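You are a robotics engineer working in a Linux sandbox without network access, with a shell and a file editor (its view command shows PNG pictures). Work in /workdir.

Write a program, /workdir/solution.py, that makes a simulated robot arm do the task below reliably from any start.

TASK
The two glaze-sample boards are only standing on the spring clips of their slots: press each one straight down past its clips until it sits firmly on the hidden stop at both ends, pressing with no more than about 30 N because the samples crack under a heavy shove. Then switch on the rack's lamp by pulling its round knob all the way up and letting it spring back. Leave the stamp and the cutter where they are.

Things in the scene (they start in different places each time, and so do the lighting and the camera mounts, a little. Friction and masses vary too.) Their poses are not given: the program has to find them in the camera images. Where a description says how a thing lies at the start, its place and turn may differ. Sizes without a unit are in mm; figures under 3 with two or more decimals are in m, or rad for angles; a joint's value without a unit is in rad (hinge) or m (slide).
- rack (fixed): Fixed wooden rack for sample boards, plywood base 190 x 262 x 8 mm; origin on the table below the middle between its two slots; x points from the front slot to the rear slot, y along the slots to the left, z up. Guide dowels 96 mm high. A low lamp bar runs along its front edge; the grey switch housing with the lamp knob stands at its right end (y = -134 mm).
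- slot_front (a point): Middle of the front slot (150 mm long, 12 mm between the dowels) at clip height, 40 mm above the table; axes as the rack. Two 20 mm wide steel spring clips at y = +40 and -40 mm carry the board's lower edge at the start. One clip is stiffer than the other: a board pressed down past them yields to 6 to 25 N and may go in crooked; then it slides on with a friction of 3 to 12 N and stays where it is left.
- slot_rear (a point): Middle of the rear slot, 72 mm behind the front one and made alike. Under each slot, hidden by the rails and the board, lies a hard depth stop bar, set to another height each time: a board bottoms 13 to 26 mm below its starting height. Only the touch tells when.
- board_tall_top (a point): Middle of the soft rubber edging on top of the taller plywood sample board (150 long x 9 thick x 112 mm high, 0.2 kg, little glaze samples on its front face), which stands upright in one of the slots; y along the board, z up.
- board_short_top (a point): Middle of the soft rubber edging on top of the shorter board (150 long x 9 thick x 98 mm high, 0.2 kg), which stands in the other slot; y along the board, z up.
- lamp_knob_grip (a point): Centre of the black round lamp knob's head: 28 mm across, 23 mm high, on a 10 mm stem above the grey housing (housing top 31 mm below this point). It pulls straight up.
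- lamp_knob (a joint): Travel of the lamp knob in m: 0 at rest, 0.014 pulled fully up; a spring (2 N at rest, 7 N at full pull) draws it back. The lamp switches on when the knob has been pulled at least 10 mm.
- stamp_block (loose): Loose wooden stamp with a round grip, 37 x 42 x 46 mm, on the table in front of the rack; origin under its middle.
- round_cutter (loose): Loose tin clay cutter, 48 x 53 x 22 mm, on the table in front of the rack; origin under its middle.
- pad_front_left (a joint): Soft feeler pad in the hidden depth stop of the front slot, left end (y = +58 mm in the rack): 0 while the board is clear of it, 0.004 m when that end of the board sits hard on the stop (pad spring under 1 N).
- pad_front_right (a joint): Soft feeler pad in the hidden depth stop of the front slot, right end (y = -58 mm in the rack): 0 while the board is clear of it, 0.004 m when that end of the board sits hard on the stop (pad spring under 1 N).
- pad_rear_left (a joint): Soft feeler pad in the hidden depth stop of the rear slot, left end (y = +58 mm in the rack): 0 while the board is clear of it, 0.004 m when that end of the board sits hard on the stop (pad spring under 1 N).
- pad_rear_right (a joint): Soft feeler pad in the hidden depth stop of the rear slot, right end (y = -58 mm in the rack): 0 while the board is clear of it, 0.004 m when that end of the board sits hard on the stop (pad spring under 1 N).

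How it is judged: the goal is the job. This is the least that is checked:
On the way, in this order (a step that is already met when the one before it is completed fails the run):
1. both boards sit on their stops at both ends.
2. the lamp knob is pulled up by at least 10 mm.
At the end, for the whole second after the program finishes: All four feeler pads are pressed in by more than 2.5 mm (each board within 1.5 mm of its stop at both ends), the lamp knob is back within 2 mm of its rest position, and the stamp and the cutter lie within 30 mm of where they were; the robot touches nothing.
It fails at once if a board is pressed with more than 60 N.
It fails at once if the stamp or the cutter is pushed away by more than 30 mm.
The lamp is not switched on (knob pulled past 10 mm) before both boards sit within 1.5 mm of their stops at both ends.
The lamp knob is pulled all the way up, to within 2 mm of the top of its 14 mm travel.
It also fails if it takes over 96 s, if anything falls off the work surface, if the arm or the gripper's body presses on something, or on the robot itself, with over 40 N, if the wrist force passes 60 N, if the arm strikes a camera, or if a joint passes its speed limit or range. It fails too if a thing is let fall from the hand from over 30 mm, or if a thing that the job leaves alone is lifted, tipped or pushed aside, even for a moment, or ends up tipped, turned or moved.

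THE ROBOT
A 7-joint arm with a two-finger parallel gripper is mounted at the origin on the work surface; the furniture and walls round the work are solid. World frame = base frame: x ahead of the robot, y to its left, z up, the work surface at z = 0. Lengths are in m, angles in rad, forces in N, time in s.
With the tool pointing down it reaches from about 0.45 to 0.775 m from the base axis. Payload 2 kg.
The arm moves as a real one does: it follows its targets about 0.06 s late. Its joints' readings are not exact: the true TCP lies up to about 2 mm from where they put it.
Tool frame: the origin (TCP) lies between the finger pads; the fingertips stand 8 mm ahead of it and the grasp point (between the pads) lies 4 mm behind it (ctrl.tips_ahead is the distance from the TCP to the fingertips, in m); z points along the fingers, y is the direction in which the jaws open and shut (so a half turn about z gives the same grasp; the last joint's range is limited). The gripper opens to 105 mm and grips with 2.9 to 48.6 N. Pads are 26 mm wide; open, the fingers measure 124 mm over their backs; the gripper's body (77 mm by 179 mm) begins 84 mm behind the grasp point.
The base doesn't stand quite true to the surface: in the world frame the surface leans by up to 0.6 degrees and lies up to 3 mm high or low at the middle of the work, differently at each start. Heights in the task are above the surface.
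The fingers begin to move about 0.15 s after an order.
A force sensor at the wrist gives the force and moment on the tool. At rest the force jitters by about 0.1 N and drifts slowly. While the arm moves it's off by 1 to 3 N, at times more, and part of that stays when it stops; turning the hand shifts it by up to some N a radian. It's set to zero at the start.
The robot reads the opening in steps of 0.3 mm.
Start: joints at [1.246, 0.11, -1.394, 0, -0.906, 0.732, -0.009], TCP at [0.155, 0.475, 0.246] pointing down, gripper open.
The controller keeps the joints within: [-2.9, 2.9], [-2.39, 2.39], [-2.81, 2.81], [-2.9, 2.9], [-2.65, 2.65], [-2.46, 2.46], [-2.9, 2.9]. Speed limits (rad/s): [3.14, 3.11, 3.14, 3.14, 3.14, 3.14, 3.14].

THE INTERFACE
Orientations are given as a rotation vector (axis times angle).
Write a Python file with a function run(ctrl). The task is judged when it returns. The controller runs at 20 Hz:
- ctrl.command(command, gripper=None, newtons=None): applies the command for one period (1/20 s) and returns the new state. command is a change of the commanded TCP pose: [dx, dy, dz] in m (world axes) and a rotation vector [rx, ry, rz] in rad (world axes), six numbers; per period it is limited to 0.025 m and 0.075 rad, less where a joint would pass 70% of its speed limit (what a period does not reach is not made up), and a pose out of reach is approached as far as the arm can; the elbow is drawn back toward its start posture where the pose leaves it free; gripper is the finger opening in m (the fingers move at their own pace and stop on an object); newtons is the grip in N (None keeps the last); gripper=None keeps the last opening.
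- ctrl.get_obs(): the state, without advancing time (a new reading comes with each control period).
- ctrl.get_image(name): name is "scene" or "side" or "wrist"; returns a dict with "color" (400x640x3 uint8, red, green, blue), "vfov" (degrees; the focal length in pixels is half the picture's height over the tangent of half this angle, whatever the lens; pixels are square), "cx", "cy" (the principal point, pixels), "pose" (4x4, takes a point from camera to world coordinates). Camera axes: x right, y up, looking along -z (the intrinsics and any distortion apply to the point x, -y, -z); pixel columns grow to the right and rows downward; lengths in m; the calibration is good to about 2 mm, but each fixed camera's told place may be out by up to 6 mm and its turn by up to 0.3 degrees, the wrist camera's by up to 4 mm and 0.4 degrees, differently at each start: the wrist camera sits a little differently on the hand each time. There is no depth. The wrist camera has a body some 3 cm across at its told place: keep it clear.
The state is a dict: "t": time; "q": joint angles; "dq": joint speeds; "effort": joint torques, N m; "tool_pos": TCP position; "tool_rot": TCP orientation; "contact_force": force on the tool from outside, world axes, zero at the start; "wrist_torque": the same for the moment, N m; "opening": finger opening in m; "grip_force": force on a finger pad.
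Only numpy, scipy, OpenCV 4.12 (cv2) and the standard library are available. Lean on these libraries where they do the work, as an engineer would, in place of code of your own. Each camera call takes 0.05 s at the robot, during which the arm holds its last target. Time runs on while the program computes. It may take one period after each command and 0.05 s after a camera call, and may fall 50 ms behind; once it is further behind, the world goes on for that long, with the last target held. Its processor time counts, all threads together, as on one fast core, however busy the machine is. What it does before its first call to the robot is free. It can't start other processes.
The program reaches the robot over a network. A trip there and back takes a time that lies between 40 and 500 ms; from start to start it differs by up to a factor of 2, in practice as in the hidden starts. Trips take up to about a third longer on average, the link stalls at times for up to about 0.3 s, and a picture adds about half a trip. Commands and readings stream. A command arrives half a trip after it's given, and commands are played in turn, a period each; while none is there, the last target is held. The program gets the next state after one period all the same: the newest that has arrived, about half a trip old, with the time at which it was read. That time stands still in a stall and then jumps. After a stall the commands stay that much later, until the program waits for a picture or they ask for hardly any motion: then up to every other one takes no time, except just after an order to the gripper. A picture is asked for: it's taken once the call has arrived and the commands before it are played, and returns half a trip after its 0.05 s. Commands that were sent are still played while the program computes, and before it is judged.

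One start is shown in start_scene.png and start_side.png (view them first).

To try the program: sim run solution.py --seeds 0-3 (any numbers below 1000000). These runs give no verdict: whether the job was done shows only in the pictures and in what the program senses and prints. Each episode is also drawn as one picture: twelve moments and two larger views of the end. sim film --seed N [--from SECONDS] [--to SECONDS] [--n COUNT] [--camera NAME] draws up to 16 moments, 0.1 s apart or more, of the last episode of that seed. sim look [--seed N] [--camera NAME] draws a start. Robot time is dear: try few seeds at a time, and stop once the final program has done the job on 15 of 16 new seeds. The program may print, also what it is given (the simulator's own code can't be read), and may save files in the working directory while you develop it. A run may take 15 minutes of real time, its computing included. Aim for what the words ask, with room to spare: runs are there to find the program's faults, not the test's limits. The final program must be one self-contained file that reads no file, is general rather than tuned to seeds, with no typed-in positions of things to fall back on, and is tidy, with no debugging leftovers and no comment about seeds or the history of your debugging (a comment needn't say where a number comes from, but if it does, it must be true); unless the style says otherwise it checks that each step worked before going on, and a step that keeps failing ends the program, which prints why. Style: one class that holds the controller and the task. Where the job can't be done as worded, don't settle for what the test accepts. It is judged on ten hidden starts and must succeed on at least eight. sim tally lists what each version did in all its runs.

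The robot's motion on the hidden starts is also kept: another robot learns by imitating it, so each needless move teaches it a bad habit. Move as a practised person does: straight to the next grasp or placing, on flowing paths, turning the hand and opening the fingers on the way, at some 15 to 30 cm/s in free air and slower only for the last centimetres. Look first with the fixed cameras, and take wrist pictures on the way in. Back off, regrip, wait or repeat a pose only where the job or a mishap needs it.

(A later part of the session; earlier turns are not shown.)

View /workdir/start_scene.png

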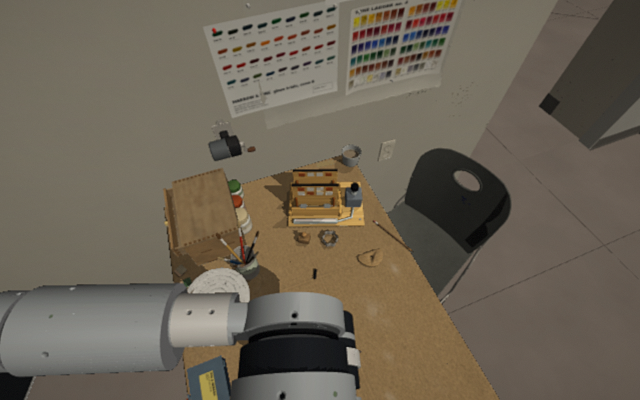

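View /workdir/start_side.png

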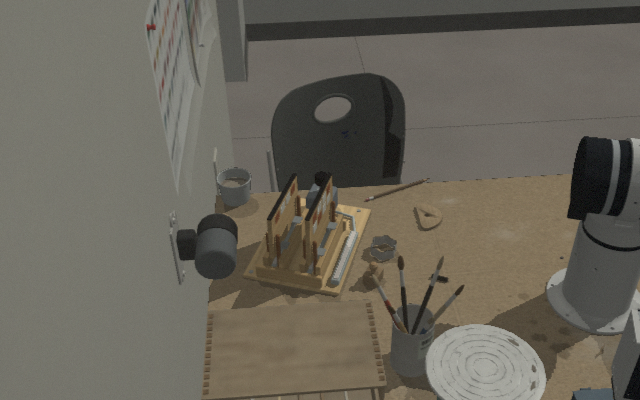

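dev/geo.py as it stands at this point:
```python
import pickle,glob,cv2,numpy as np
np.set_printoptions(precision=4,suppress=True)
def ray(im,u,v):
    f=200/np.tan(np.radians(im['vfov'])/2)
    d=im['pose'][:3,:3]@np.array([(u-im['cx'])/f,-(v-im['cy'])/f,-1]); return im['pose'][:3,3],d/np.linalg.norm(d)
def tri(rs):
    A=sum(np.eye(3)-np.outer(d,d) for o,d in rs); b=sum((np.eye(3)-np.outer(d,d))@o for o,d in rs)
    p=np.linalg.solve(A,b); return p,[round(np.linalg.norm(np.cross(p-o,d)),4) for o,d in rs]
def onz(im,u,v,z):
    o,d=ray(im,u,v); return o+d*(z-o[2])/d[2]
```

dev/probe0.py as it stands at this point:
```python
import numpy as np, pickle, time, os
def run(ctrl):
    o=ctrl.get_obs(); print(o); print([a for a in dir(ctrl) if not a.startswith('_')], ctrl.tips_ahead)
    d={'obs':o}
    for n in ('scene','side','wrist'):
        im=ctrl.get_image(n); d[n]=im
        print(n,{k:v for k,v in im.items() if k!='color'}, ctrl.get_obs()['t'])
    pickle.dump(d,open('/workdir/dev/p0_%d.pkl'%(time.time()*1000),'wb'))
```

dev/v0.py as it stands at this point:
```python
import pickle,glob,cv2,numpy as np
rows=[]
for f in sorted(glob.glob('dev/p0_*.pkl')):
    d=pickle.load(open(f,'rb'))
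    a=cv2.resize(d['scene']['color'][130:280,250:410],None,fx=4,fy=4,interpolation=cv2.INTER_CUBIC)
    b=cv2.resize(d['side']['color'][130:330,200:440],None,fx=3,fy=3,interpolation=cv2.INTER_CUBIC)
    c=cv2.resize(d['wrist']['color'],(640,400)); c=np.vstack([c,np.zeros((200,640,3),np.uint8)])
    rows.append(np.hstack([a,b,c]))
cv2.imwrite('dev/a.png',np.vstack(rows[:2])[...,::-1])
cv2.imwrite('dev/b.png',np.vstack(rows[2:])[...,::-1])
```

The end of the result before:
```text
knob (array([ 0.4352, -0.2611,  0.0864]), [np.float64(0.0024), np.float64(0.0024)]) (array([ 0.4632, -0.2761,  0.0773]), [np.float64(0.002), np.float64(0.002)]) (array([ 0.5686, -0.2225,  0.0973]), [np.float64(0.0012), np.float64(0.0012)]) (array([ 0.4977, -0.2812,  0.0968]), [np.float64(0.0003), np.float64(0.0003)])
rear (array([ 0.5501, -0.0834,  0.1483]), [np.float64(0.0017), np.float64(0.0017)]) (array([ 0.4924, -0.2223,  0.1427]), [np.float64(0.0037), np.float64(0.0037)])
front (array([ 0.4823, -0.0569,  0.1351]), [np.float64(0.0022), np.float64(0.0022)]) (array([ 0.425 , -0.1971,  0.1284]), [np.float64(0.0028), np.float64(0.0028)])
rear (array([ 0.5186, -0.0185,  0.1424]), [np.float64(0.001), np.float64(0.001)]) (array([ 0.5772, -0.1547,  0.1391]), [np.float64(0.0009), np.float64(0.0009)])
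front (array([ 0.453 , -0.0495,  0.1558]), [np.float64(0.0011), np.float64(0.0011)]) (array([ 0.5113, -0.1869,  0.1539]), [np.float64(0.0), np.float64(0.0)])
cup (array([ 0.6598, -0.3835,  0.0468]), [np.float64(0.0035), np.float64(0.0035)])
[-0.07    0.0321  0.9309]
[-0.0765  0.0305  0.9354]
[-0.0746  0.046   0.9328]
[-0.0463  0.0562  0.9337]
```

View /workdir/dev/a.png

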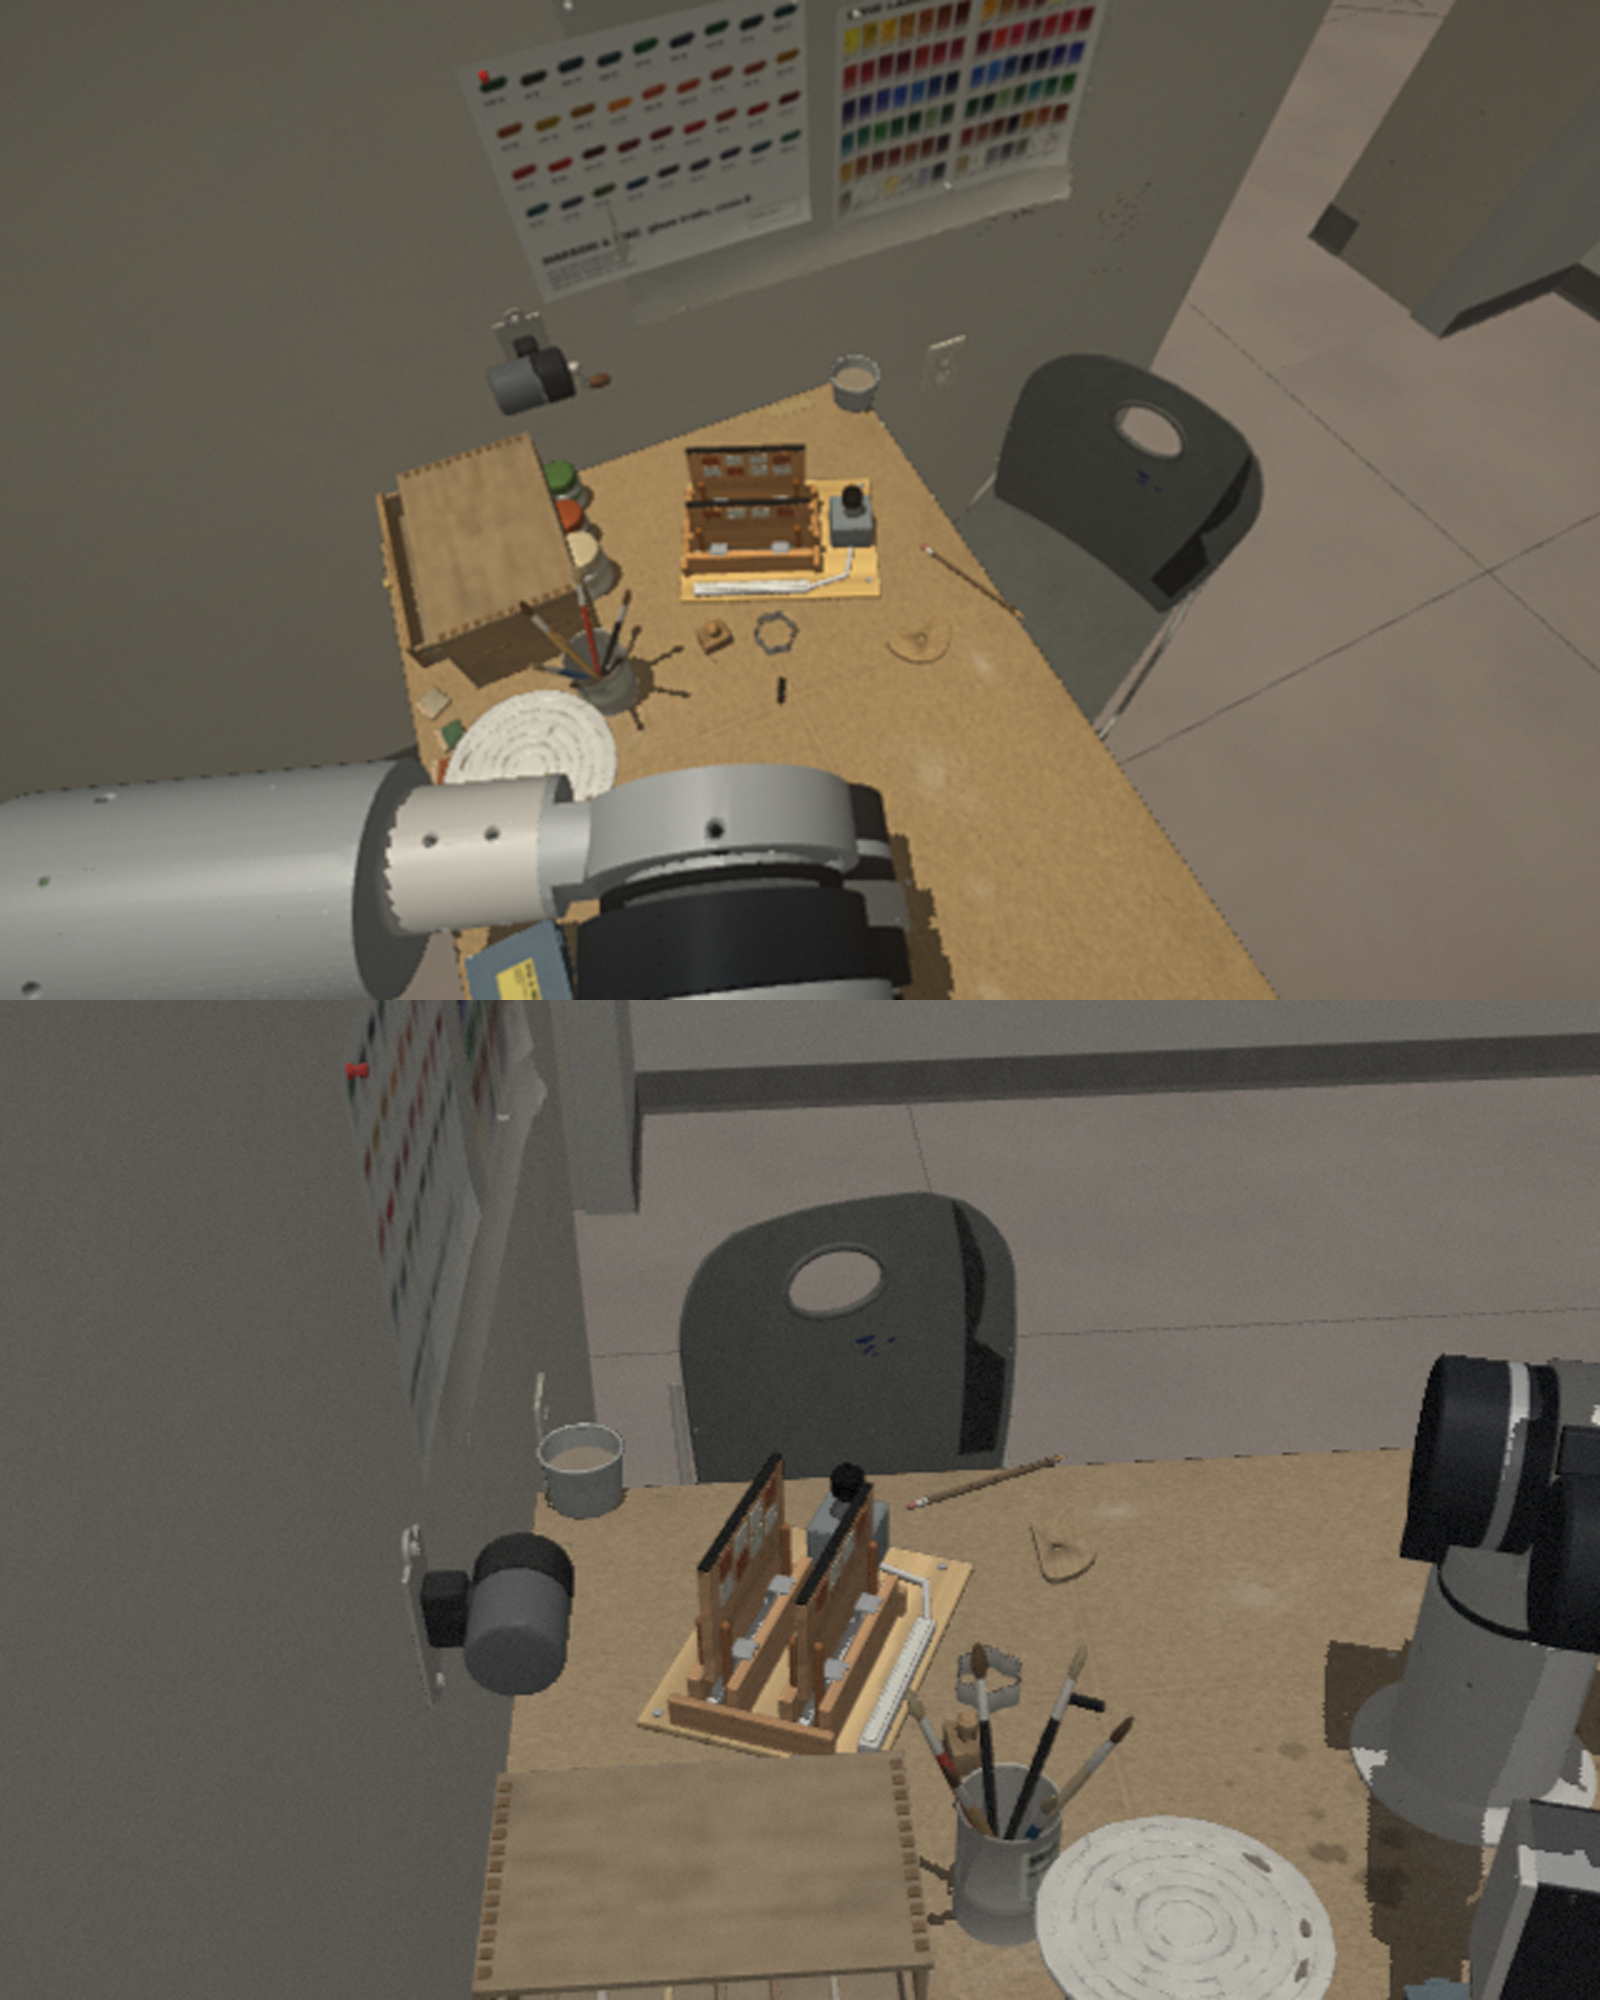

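```bash
cd /workdir; cat > dev/v2.py <<'E'
from geo import *
D=[pickle.load(open(f,'rb')) for f in sorted(glob.glob('dev/p0_*.pkl'))]
d=D[0]
def T(a,b): return tri([ray(d['scene'],a[0]/2.5-.3,a[1]/2.5-.3),ray(d['side'],b[0]/2.5-.3,(b[1]-1000)/2.5-.3)])
print('sharp',T((530,382),(520,1612)))
print('box',T((528,434),(500,1774)),T((578,593),(902,1753)),T((425,650),(925,1968)),T((398,475),(477,1990)))
print('brush',T((627,594),(1082,1648)),T((583,585),(912,1695)),T((524,604),(1130,1720)),T((627,594),(978,1647)),T((583,585),(978,1647)))
print('pin',T((484,76),(357,1070)))
print('corner',onz(d['side'],540/2.5,494/2.5,0),onz(d['side'],508/2.5,760/2.5,0))
from scipy.spatial.transform import Rotation as R
Rt=R.from_rotvec(d['obs']['tool_rot']).as_matrix(); print(Rt)
for d in D:
  P=d['wrist']['pose']; print(Rt.T@(P[:3,3]-d['obs']['tool_pos'])); 
print(Rt.T@P[:3,:3])
E
python3 dev/v2.py; sim look --seed 5; sim look --seed 5 --camera wrist; ls pics
```

```text
sharp (array([0.6578, 0.0623, 0.2391]), [np.float64(0.0023), np.float64(0.0023)])
box (array([0.6803, 0.0921, 0.1325]), [np.float64(0.0021), np.float64(0.0021)]) (array([0.4259, 0.0966, 0.1331]), [np.float64(0.0009), np.float64(0.0009)]) (array([0.4295, 0.2671, 0.1374]), [np.float64(0.0024), np.float64(0.0024)]) (array([0.6802, 0.2582, 0.1374]), [np.float64(0.004), np.float64(0.004)])
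brush (array([0.3317, 0.0598, 0.2057]), [np.float64(0.0261), np.float64(0.0261)]) (array([0.4159, 0.0842, 0.1674]), [np.float64(0.0048), np.float64(0.0048)]) (array([0.3331, 0.1575, 0.2458]), [np.float64(0.0347), np.float64(0.0347)]) (array([0.3739, 0.0462, 0.1753]), [np.float64(0.0007), np.float64(0.0007)]) (array([0.3817, 0.0843, 0.2109]), [np.float64(0.0019), np.float64(0.0019)])
pin (array([ 0.7112, -0.007 ,  0.5586]), [np.float64(0.0041), np.float64(0.0041)])
corner [ 0.6969 -0.3754  0.    ] [ 0.6999 -0.0488 -0.    ]
[[-0.3106 -0.9505 -0.0005]
 [-0.9505  0.3106 -0.0013]
 [ 0.0014  0.0001 -1.    ]]
[-0.0802  0.0178 -0.1703]
[-0.0802  0.0178 -0.1704]
[-0.0802  0.0178 -0.1704]
[-0.0802  0.0178 -0.1704]
[[-0.     -0.963  -0.2694]
 [-1.      0.0002 -0.0006]
 [ 0.0006  0.2694 -0.963 ]]
picture: /workdir/pics/look_1.png
picture: /workdir/pics/look_2.png
look_1.png
look_2.png
```

View /workdir/pics/look_1.png

```bash
cd /workdir; sim look --seed 5 --camera foo; sim film --seed 0 --n 1
```

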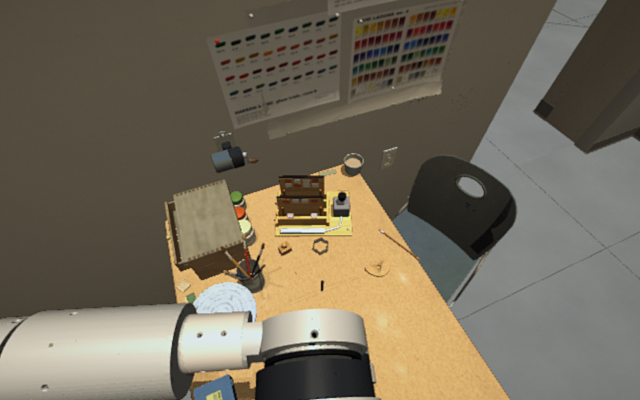

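```text
picture: /workdir/pics/part_0_0.png
refused: cameras: scene, side, wrist
```

```bash
cd /workdir; cat > dev/probe0.py <<'E'
import numpy as np, pickle, time, os
def run(ctrl):
    o=ctrl.get_obs()
    d={'obs':o}; ts=[]
    for n in ('scene','side','wrist'):
        d[n]=ctrl.get_image(n); ts.append(ctrl.get_obs()['t'])
    f='/workdir/dev/p0_%d.pkl'%(time.time()*1000)
    print(ts,f)
    pickle.dump(d,open(f,'wb'))
E
sim run dev/probe0.py --seeds 4-15 | grep -v -e peaks -e printed
cat > dev/v0.py <<'E'
from geo import *
t=[]
for f in sorted(glob.glob('dev/p0_*.pkl'))[4:]:
    d=pickle.load(open(f,'rb'))
    a=cv2.resize(d['scene']['color'][140:260,250:390],None,fx=2.5,fy=2.5,interpolation=cv2.INTER_CUBIC)
    b=cv2.resize(d['side']['color'][140:310,220:410],(335,300),interpolation=cv2.INTER_CUBIC)
    t.append(np.hstack([a,b]))
cv2.imwrite('dev/a.png',np.vstack([np.hstack(t[i:i+3]) for i in range(0,12,3)])[...,::-1])
E
python3 dev/v0.py
```

View /workdir/dev/a.png

```text
seed 4: ran (1.73 s)
    [0.125, 0.2583, 0.4] /workdir/dev/p0_1799217049197.pkl
seed 5: ran (2.02 s)
    [0.1167, 0.4917, 0.675] /workdir/dev/p0_1799217048762.pkl
seed 6: ran (1.72 s)
    [0.1083, 0.2667, 0.4] /workdir/dev/p0_1799217048829.pkl
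seed 7: ran (1.7 s)
    [0.1, 0.25, 0.3667] /workdir/dev/p0_1799217049264.pkl
seed 8: ran (1.76 s)
    [0.125, 0.2833, 0.4333] /workdir/dev/p0_1799217053544.pkl
seed 9: ran (1.72 s)
    [0.1083, 0.2417, 0.3833] /workdir/dev/p0_1799217053760.pkl
seed 10: ran (1.77 s)
    [0.1333, 0.2917, 0.4333] /workdir/dev/p0_1799217054141.pkl
seed 11: ran (1.95 s)
    [0.1417, 0.3333, 0.6] /workdir/dev/p0_1799217054233.pkl
seed 12: ran (1.87 s)
    [0.125, 0.325, 0.525] /workdir/dev/p0_1799217058281.pkl
seed 13: ran (1.73 s)
    [0.1, 0.25, 0.4] /workdir/dev/p0_1799217058760.pkl
seed 14: ran (1.88 s)
    [0.15, 0.35, 0.5417] /workdir/dev/p0_1799217058846.pkl
seed 15: ran (1.87 s)
    [0.1417, 0.3417, 0.525] /workdir/dev/p0_1799217059205.pkl
12 run
```

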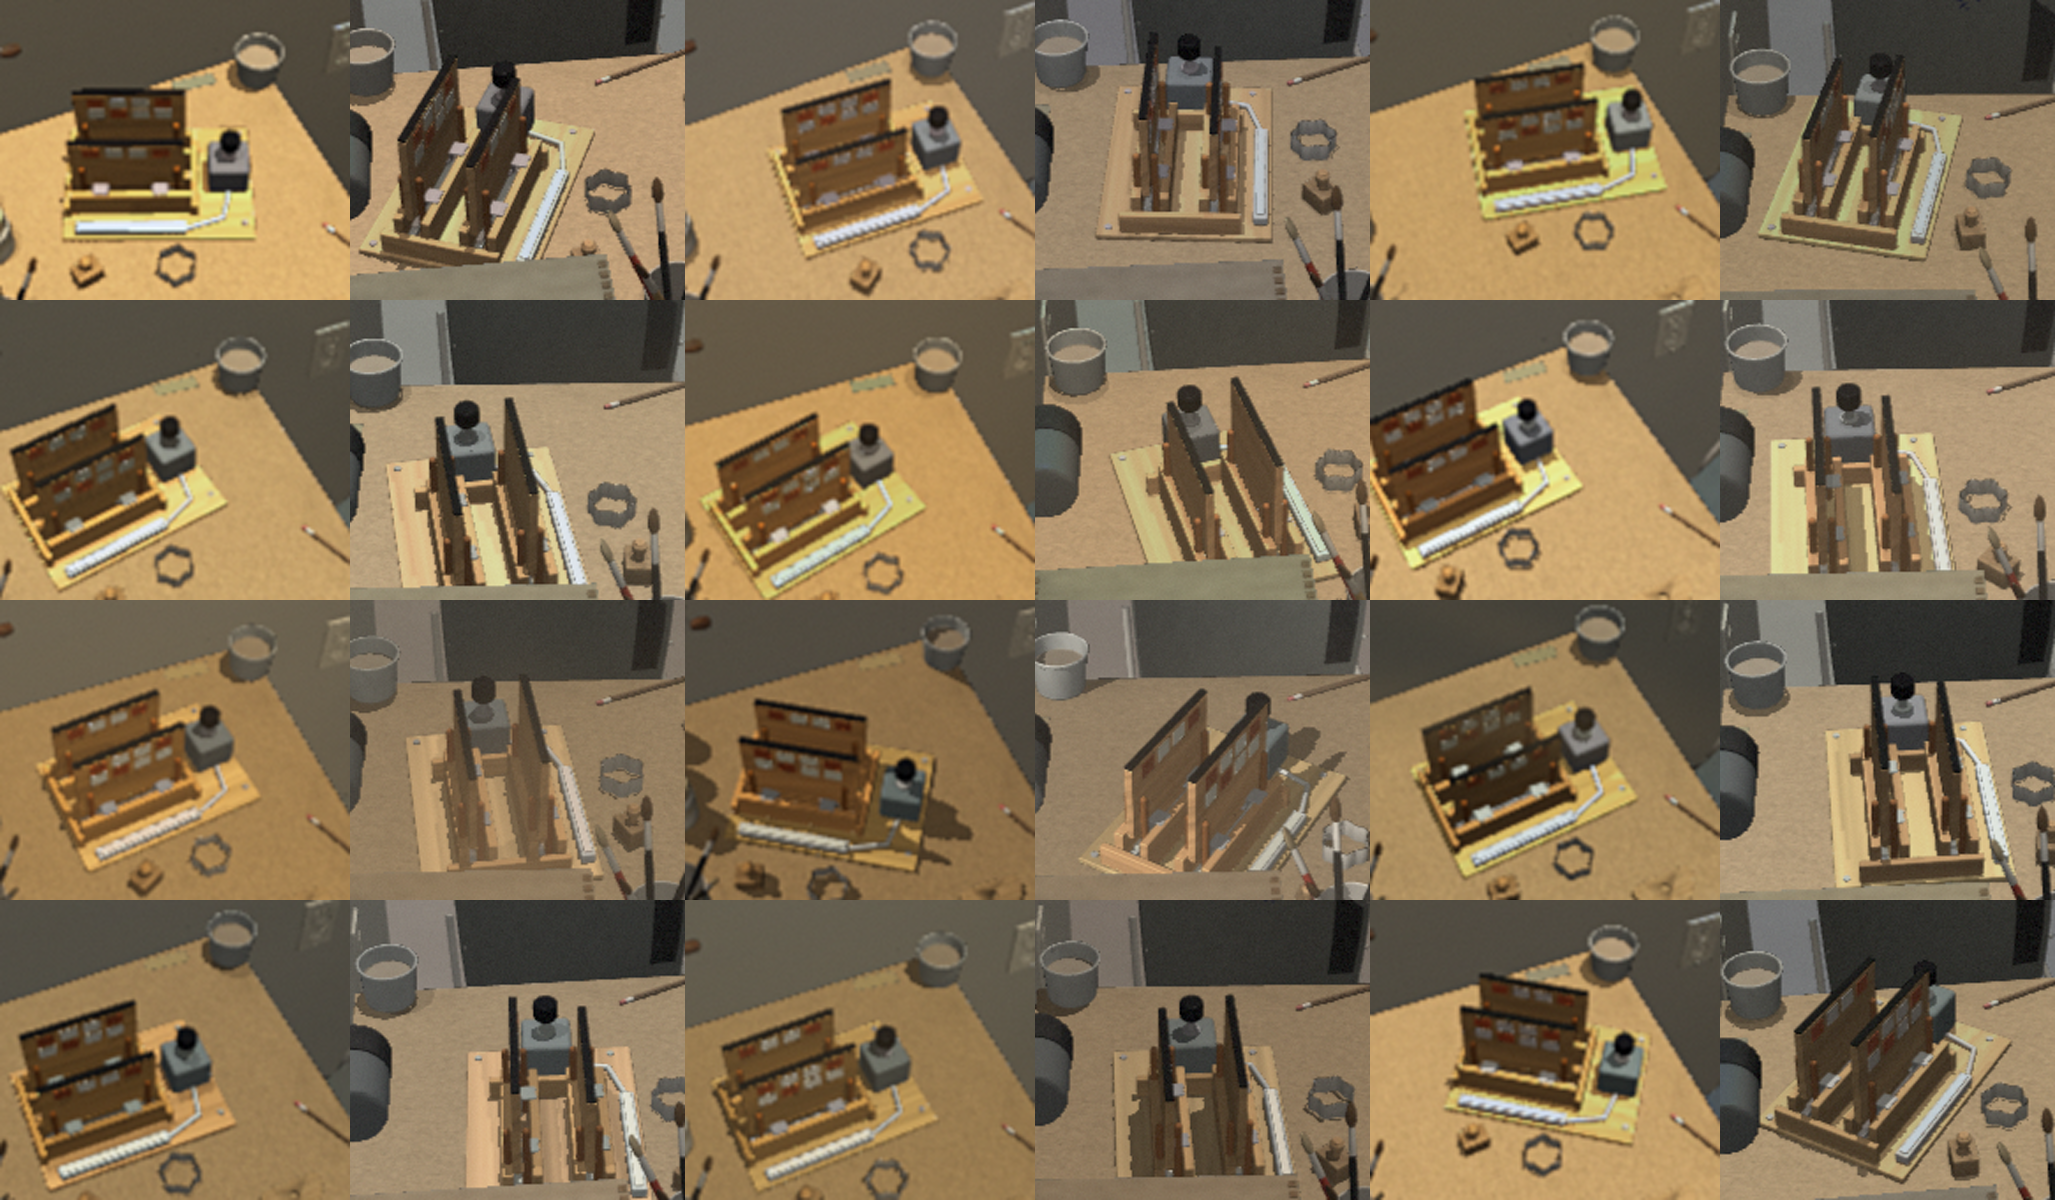

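```bash
cd /workdir; cat > dev/vis.py <<'E'
from geo import *
import time
from scipy.optimize import minimize
from scipy.ndimage import map_coordinates
def project(im,P):
    f=im['color'].shape[0]/2/np.tan(np.radians(im['vfov'])/2)
    c=(P-im['pose'][:3,3])@im['pose'][:3,:3]
    return np.stack([im['cx']-f*c[...,0]/c[...,2],im['cy']+f*c[...,1]/c[...,2]],-1)
def place(pose,P):
    c,s=np.cos(pose[3]),np.sin(pose[3])
    return P@np.array([[c,s,0],[-s,c,0],[0,0,1]])+pose[:3]
def feats(im):
    col=np.log(cv2.GaussianBlur(im['color'].astype(np.float32),(0,0),0.7)+10)
    f=200/np.tan(np.radians(im['vfov'])/2); s=f/np.linalg.norm(im['pose'][:3,3]-[0.55,0,0.1])
    k=lambda w:cv2.getStructuringElement(cv2.MORPH_ELLIPSE,(int(w*s)//2*2+1,)*2)
    return dict(edge=np.minimum(cv2.morphologyEx(col[...,0],cv2.MORPH_BLACKHAT,k(.022)),.6),
      knob=np.minimum(cv2.morphologyEx(col[...,0],cv2.MORPH_BLACKHAT,k(.05)),1),
      lamp=np.minimum(cv2.morphologyEx(col[...,2],cv2.MORPH_TOPHAT,k(.035)),.6))
if __name__=='__main__':
    D=[pickle.load(open(f,'rb')) for f in sorted(glob.glob('dev/p0_*.pkl'))]
    rows=[]
    for i in (0,10,12,11):
        r=[]
        for n,(x,y,w,h) in (('scene',(250,140,140,120)),('side',(220,140,198,170))):
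            F=feats(D[i][n])
            for k in F: r.append(cv2.resize(F[k][y:y+h,x:x+w]/F[k].max()*255,(335,290)))
        rows.append(np.hstack(r))
    cv2.imwrite('dev/a.png',np.vstack(rows))
    def T(i,a,b):
        y0=600*(i%2); d=D[i]
        return tri([ray(d['scene'],250+(a[0]+.5)/4-.5,130+(a[1]-y0+.5)/4-.5),ray(d['side'],200+(b[0]-640+.5)/3-.5,130+(b[1]-y0+.5)/3-.5)])[0]
    for i,pts in ((0,[((98,202),(884,290)),((289,195),(974,158)),((99,287),(1003,331)),((297,281),(1081,193)),((363,273),(1057,187)),((112,421),(1082,497)),((295,417),(1152,355))]),
      (3,[((156,796),(838,880)),((334,776),(885,742)),((158,857),(953,877)),((348,835),(993,736)),((410,833),(957,750)),((180,1000),(1040,1045)),((355,975),(1069,900))])):
        P=np.array([T(i,*p) for p in pts]); c=P[:4].mean(0); c[2]-=.145; y=P[0]-P[1]+P[2]-P[3]; y[2]=0; y/=np.linalg.norm(y)
        print((P-c)@np.array([[y[1],-y[0],0],y,[0,0,1]]).T)
E
python3 dev/vis.py
```

View /workdir/dev/a.png

```text
[[ 0.0364  0.0761  0.1546]
 [ 0.036  -0.0742  0.1491]
 [-0.0364  0.0748  0.1415]
 [-0.036  -0.0767  0.1348]
 [-0.0021 -0.1319  0.0928]
 [-0.0875  0.0783  0.024 ]
 [-0.0885 -0.0714  0.0153]]
[[ 0.0354  0.0709  0.1388]
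 [ 0.0359 -0.0745  0.1368]
 [-0.0354  0.0753  0.1531]
 [-0.0359 -0.0717  0.1513]
 [-0.     -0.1335  0.093 ]
 [-0.0872  0.0726  0.0217]
 [-0.0856 -0.0743  0.019 ]]
[ WARN:0@0.461] global loadsave.cpp:1063 imwrite_ Unsupported depth image for selected encoder is fallbacked to CV_8U.
```

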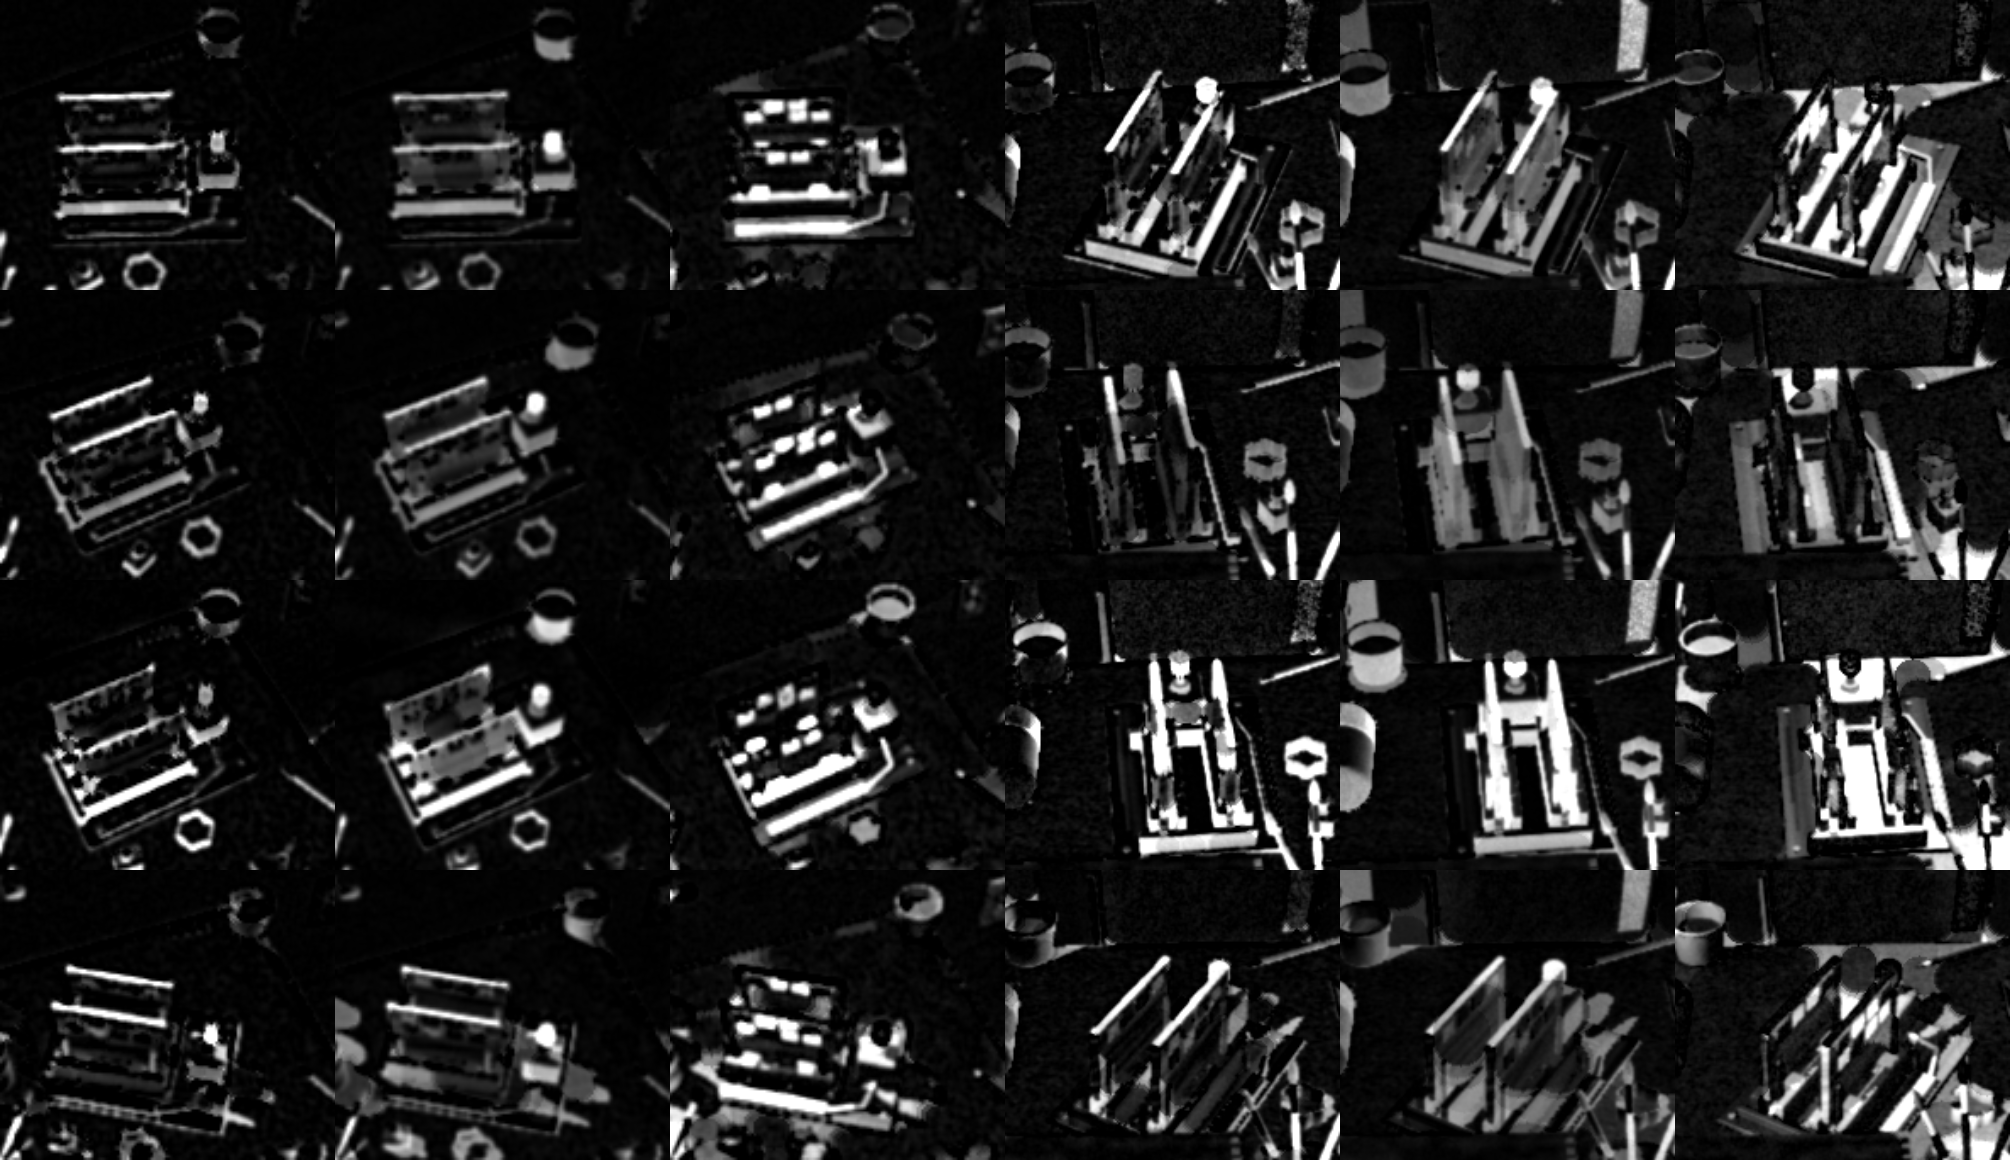

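```bash
cd /workdir; cat > dev/vis2.py <<'E'
from vis import *
TALL,SHORT=.152,.138
def bar(x,z,n=9,h=.068): return np.c_[np.full(n,x),np.linspace(-h,h,n),np.full(n,z)]
def model(tops,n=9):
    return [('edge',bar(-.036,tops[0]-.002,n),1),('edge',bar(.036,tops[1]-.002,n),1),('knob',np.array([[0,-.134,.092]]),.7),('lamp',bar(-.087,.02,n),.7)]
def coarse(ims,Fs):
    cell=.004; xs=np.arange(.2,.95,cell); ys=np.arange(-.7,.7,cell); pad=38
    X,Y=np.meshgrid(xs,ys,indexing='ij'); best=(-1,)
    maps={}
    for tops in ((TALL,SHORT),(SHORT,TALL)):
        for yaw in np.radians(np.arange(-60,61,3)):
            tot=0
            for c,(im,F) in enumerate(zip(ims,Fs)):
                s=np.zeros((len(xs)-2*pad,len(ys)-2*pad),np.float32)
                for k,P,w in model(tops,7):
                    key=(c,k,P[0,2])
                    if key not in maps:
                        uv=project(im,np.dstack([X,Y,np.full_like(X,P[0,2])])).astype(np.float32)
                        maps[key]=cv2.remap(F[k],uv,None,cv2.INTER_LINEAR)/F[k].max()*w/len(P)
                    for i,j in np.rint(place(np.array([0,0,0,yaw]),P)[:,:2]/cell).astype(int)+pad:
                        s+=maps[key][i:i+s.shape[0],j:j+s.shape[1]]
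                tot=tot+cv2.dilate(s,np.ones((3,3)))
            i,j=np.unravel_index(tot.argmax(),tot.shape)
            if tot[i,j]>best[0]: best=(tot[i,j],np.array([xs[i+pad],ys[j+pad],0,yaw]),tops)
    return best
def draw(im,pose,tops,box,sc):
    x,y,w,h=box
    I=cv2.resize(im['color'][y:y+h,x:x+w],None,fx=sc,fy=sc,interpolation=cv2.INTER_CUBIC)
    for k,P,_ in model(tops,3):
        for u,v in project(im,place(pose,P)): cv2.circle(I,(int((u-x+.5)*sc),int((v-y+.5)*sc)),2,(0,255,0),-1)
    return I
if __name__=='__main__':
    t=[]
    for f in sorted(glob.glob('dev/p0_*.pkl')):
        d=pickle.load(open(f,'rb')); ims=[d['scene'],d['side']]
        t0=time.process_time(); Fs=[feats(i) for i in ims]; s,p,tops=coarse(ims,Fs); print(s,p,tops,time.process_time()-t0)
        t.append(np.hstack([draw(ims[0],p,tops,(250,140,140,120),2.5),cv2.resize(draw(ims[1],p,tops,(220,140,190,170),2),(335,300))]))
    t+=[t[0]*0]*2
    cv2.imwrite('dev/a.png',np.vstack([np.hstack(t[i:i+3]) for i in range(0,18,3)])[...,::-1])
E
python3 dev/vis2.py
```

View /workdir/dev/a.png

```text
6.3591685 [ 0.484  -0.132   0.     -0.4189] (0.138, 0.152) 0.09987591900000004
6.35596 [ 0.484  -0.136   0.     -0.1571] (0.138, 0.152) 0.09057790500000007
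6.2543736 [ 0.512  -0.104   0.      0.4189] (0.152, 0.138) 0.09014437499999994
6.350548 [ 0.528  -0.152   0.     -0.2094] (0.152, 0.138) 0.09293206499999984
6.3874693 [ 0.548  -0.128   0.     -0.4189] (0.138, 0.152) 0.09176836399999999
6.372692 [ 0.516  -0.168   0.     -0.1047] (0.138, 0.152) 0.09101105500000006
5.693279 [ 0.54   -0.192   0.     -0.2094] (0.152, 0.138) 0.09225087600000004
6.151158 [ 0.52   -0.08    0.      0.1047] (0.152, 0.138) 0.09483041599999997
5.4384604 [ 0.5    -0.088   0.      0.2094] (0.152, 0.138) 0.09202092500000014
6.5283604 [ 0.54   -0.076   0.      0.0524] (0.138, 0.152) 0.0945528550000001
6.0106764 [ 0.508  -0.112   0.      0.1047] (0.152, 0.138) 0.09684986799999984
6.168887 [ 0.496  -0.096   0.     -0.5236] (0.152, 0.138) 0.096978228
5.6494336 [ 0.476 -0.116  0.     0.   ] (0.138, 0.152) 0.0959448570000001
6.5055637 [ 0.48   -0.088   0.     -0.0524] (0.138, 0.152) 0.09623015700000037
6.3371167 [ 0.508  -0.084   0.      0.0524] (0.152, 0.138) 0.0954590470000003
5.928815 [ 0.52  -0.184  0.    -0.576] (0.152, 0.138) 0.09902909800000037
```

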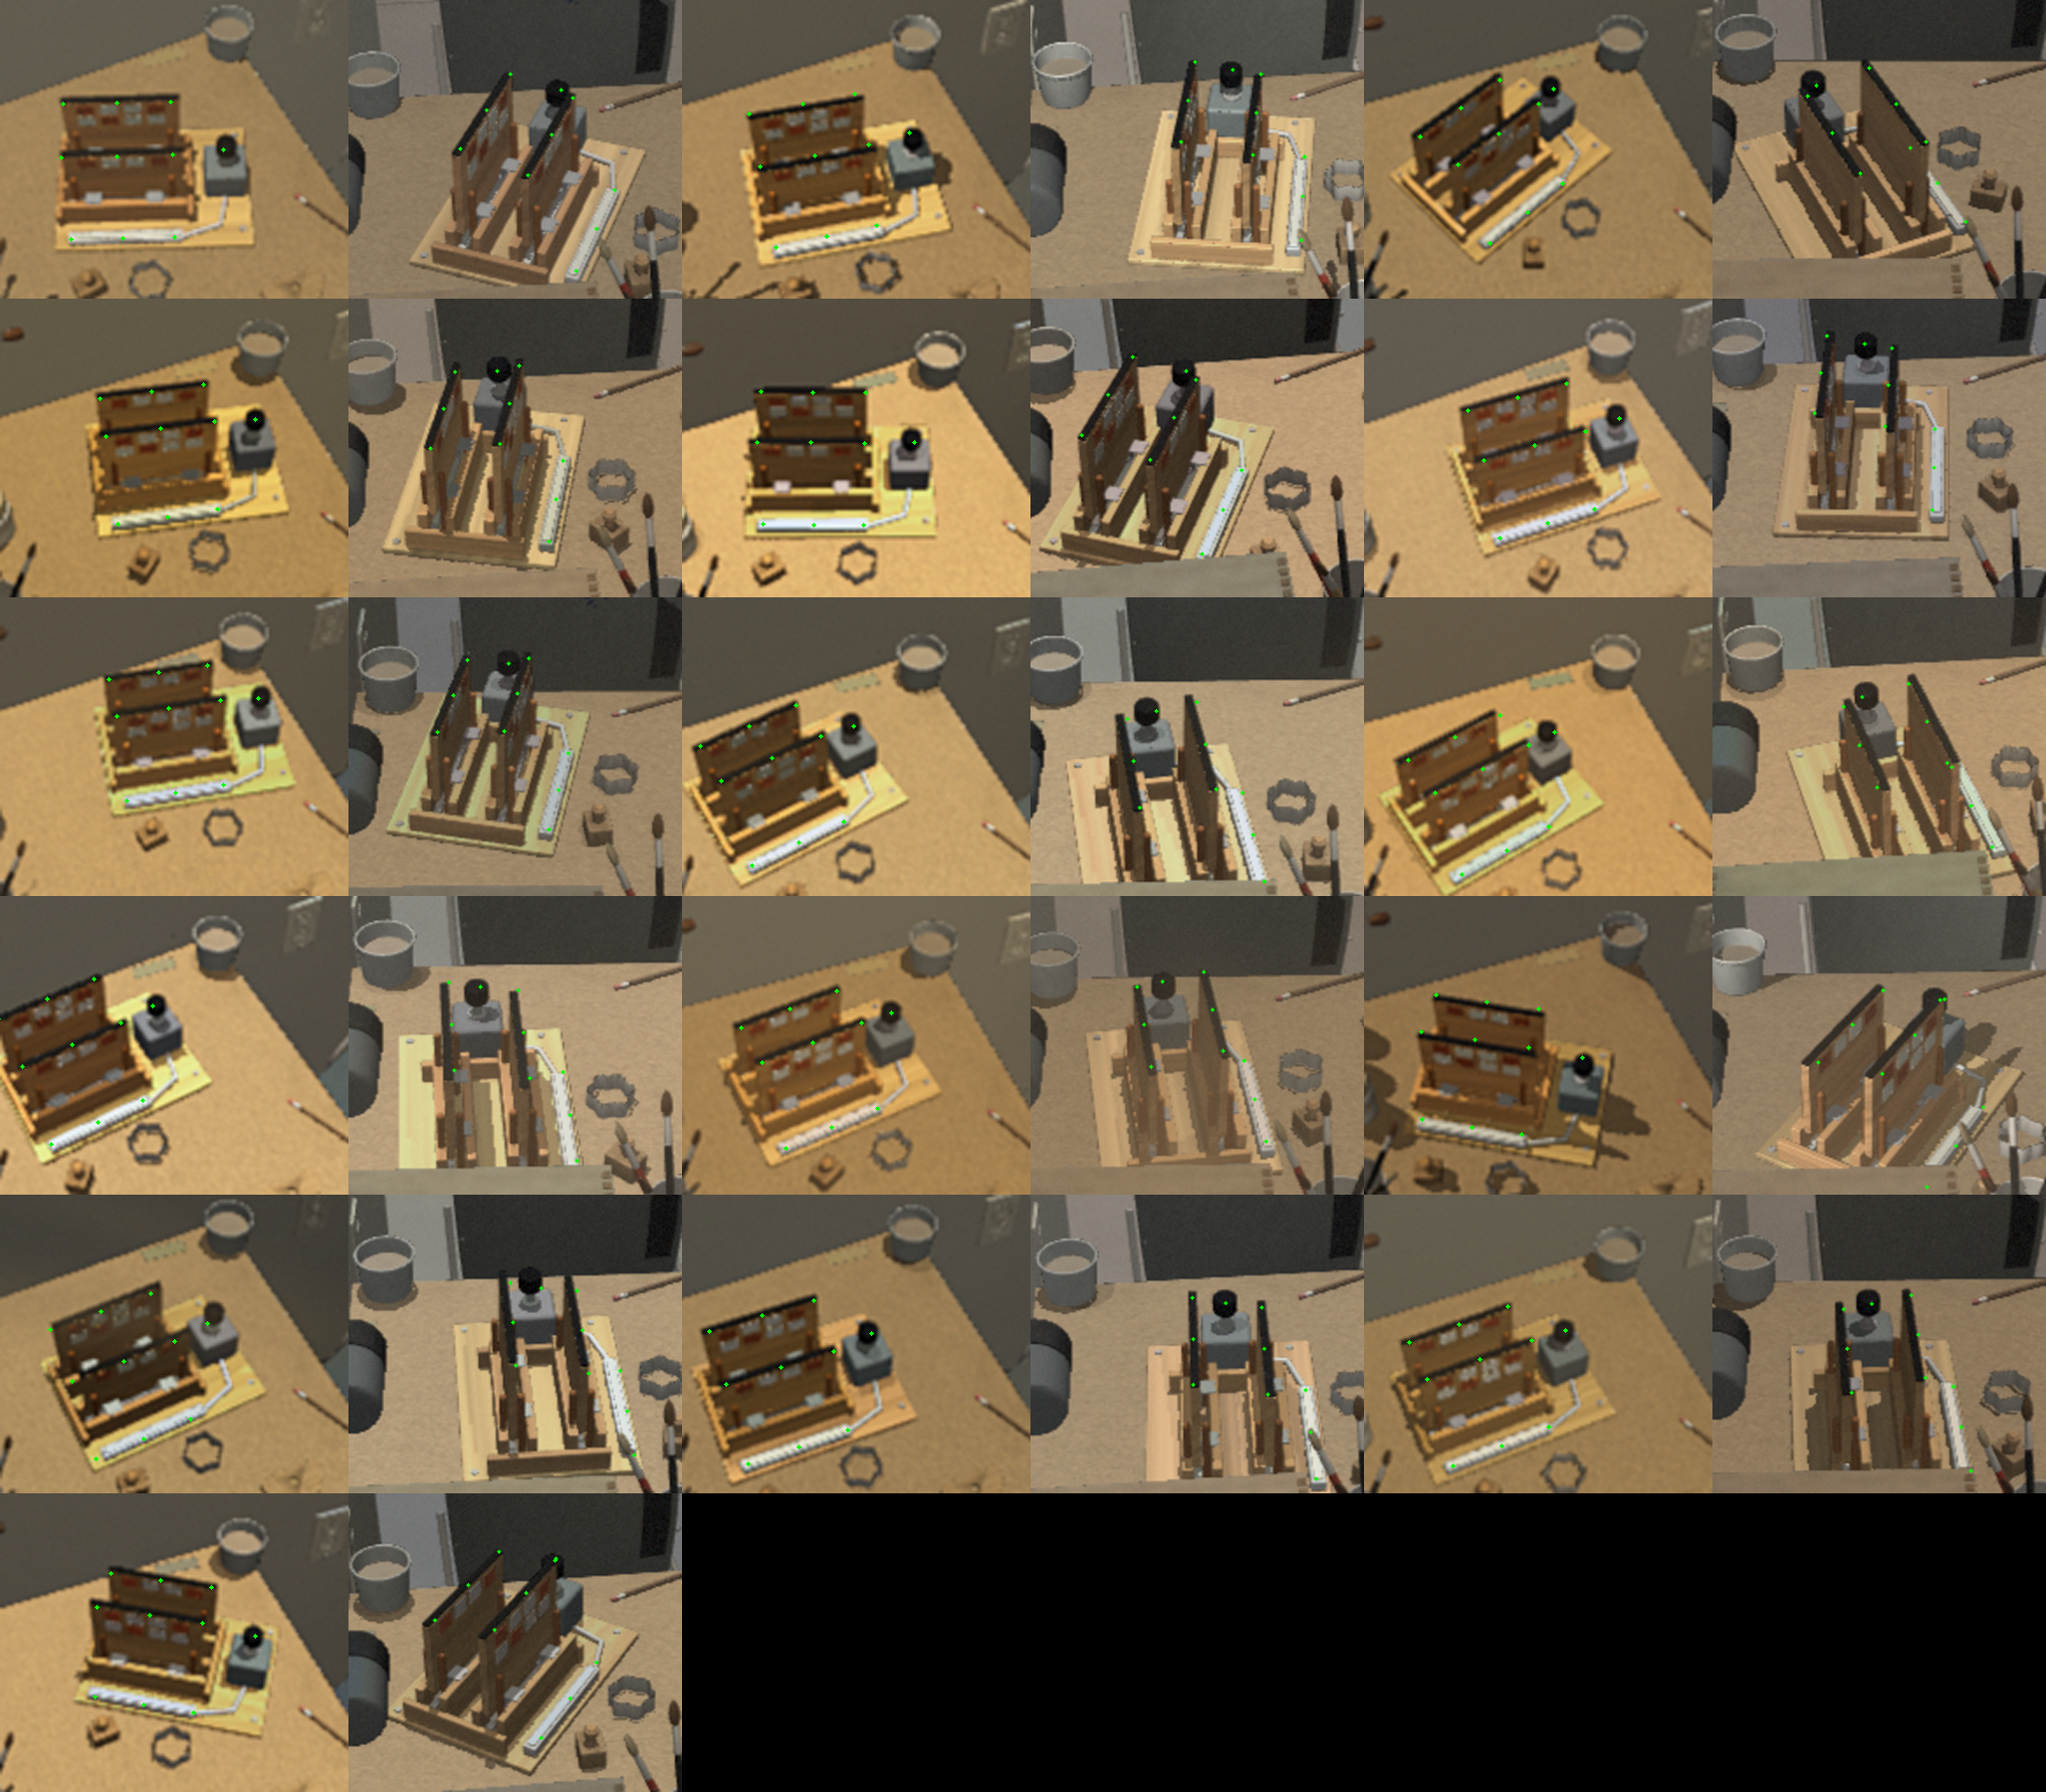

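```bash
cd /workdir; (echo "import numpy as np, cv2, pickle, time"; echo "from scipy.spatial.transform import Rotation as R"; sed -n '/^def project/,/^if __name__/p' dev/vis.py | head -n -1; sed -n '/^TALL/,/^def draw/p' dev/vis2.py | head -n -1; cat <<'E'
def run(ctrl):
    L=[]; ims=[ctrl.get_image('scene'),ctrl.get_image('side')]
    s,p,tops=coarse(ims,[feats(i) for i in ims]); print(p,tops)
    o=ctrl.get_obs(); S=dict(p=o['tool_pos'].copy(),R=R.from_rotvec(o['tool_rot']))
    def step(pos,rot,tag,**k):
        o=ctrl.command(np.r_[pos-S['p'],(rot*S['R'].inv()).as_rotvec()],**k); S['p']=pos.copy(); S['R']=rot
        L.append(dict(o,cmd=pos.copy(),tag=tag)); return o
    Rg=R.from_euler('z',p[3])*R.from_matrix(np.diag([-1.,1,-1]))
    def move(g,T,polar=False,**k):
        a=S['p'].copy(); R0=S['R']; rv=(Rg*R0.inv()).as_rotvec(); n=int(T*20)
        for i in range(1,n+1):
            u=i/n; u=u**3*(10-15*u+6*u*u); q=a+(g-a)*u
            if polar:
                r=np.hypot(*a[:2])*(1-u)+u*np.hypot(*g[:2]); t=np.arctan2(a[1],a[0])*(1-u)+u*np.arctan2(g[1],g[0]); q[:2]=r*np.cos(t),r*np.sin(t)
            step(q,R.from_rotvec(rv*u)*R0,'move',**k)
    def hold(n,**k):
        for i in range(n): o=step(S['p'],S['R'],'hold',**k)
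        return o
    move(place(p,np.array([-.036,0,.24])),3.6,True)
    ims.append(ctrl.get_image('wrist')); hold(6); ims.append(ctrl.get_image('wrist'))
    for x,top in zip((-.036,.036),tops):
        move(place(p,np.array([x,0,.18])),1.); o=hold(8); f0=o['contact_force']; ims.append(ctrl.get_image('wrist'))
        for i in range(500):
            f=o['contact_force'][2]-f0[2]
            if f>26 or S['p'][2]<top-.03: break
            o=step(S['p']-[0,0,.0002 if f<18 else .0001],Rg,'press')
        hold(15); ims.append(ctrl.get_image('side'))
        for i in range(20): step(S['p']+[0,0,.0002],Rg,'unload')
        move(place(p,np.array([x,0,.18])),.8)
    move(place(p,np.array([0,-.134,.18])),1.2,gripper=.06); hold(5); ims.append(ctrl.get_image('wrist'))
    move(place(p,np.array([0,-.134,.09])),1.2); hold(8); ims.append(ctrl.get_image('wrist')); ims.append(ctrl.get_image('side'))
    o=hold(25,gripper=0,newtons=15); f0=o['contact_force']
    for i in range(90):
        o=step(S['p']+[0,0,.00025],Rg,'pull')
        if f0[2]-o['contact_force'][2]>14: break
    hold(8); ims.append(ctrl.get_image('side')); hold(12,gripper=.06)
    move(place(p,np.array([0,-.134,.18])),1.); ims.append(ctrl.get_image('side')); ims.append(ctrl.get_image('scene'))
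    pickle.dump((L,ims,p,tops),open('/workdir/dev/p1_%d.pkl'%(p[3]*100),'wb'))
E
) > dev/probe1.py; sim run dev/probe1.py --seeds 3; ls dev pics
```

```text
seed 3: ran (52.16 s, 0.06 s of it while the program computed)
  peaks (forces smoothed over 0.04 s; joint_speed as a share of its limit): {'wrist_N': 28.27, 'joint_speed': 0.25}
  printed:
    [ 0.512      -0.104       0.          0.41887902] (0.152, 0.138)
seed 3 drawn, picture: /workdir/pics/film_17_3.png
1 run
dev:
a.png
b.png
geo.py
p0_1799216927338.pkl
p0_1799216927375.pkl
p0_1799216927390.pkl
p0_1799216927434.pkl
p0_1799217048762.pkl
p0_1799217048829.pkl
p0_1799217049197.pkl
p0_1799217049264.pkl
p0_1799217053544.pkl
p0_1799217053760.pkl
p0_1799217054141.pkl
p0_1799217054233.pkl
p0_1799217058281.pkl
p0_1799217058760.pkl
p0_1799217058846.pkl
p0_1799217059205.pkl
p1_41.pkl
probe0.py
probe1.py
v0.py
v1.py
v2.py
vis.py
vis2.py

pics:
film_17_3.png
look_1.png
look_2.png
part_0_0.png
```

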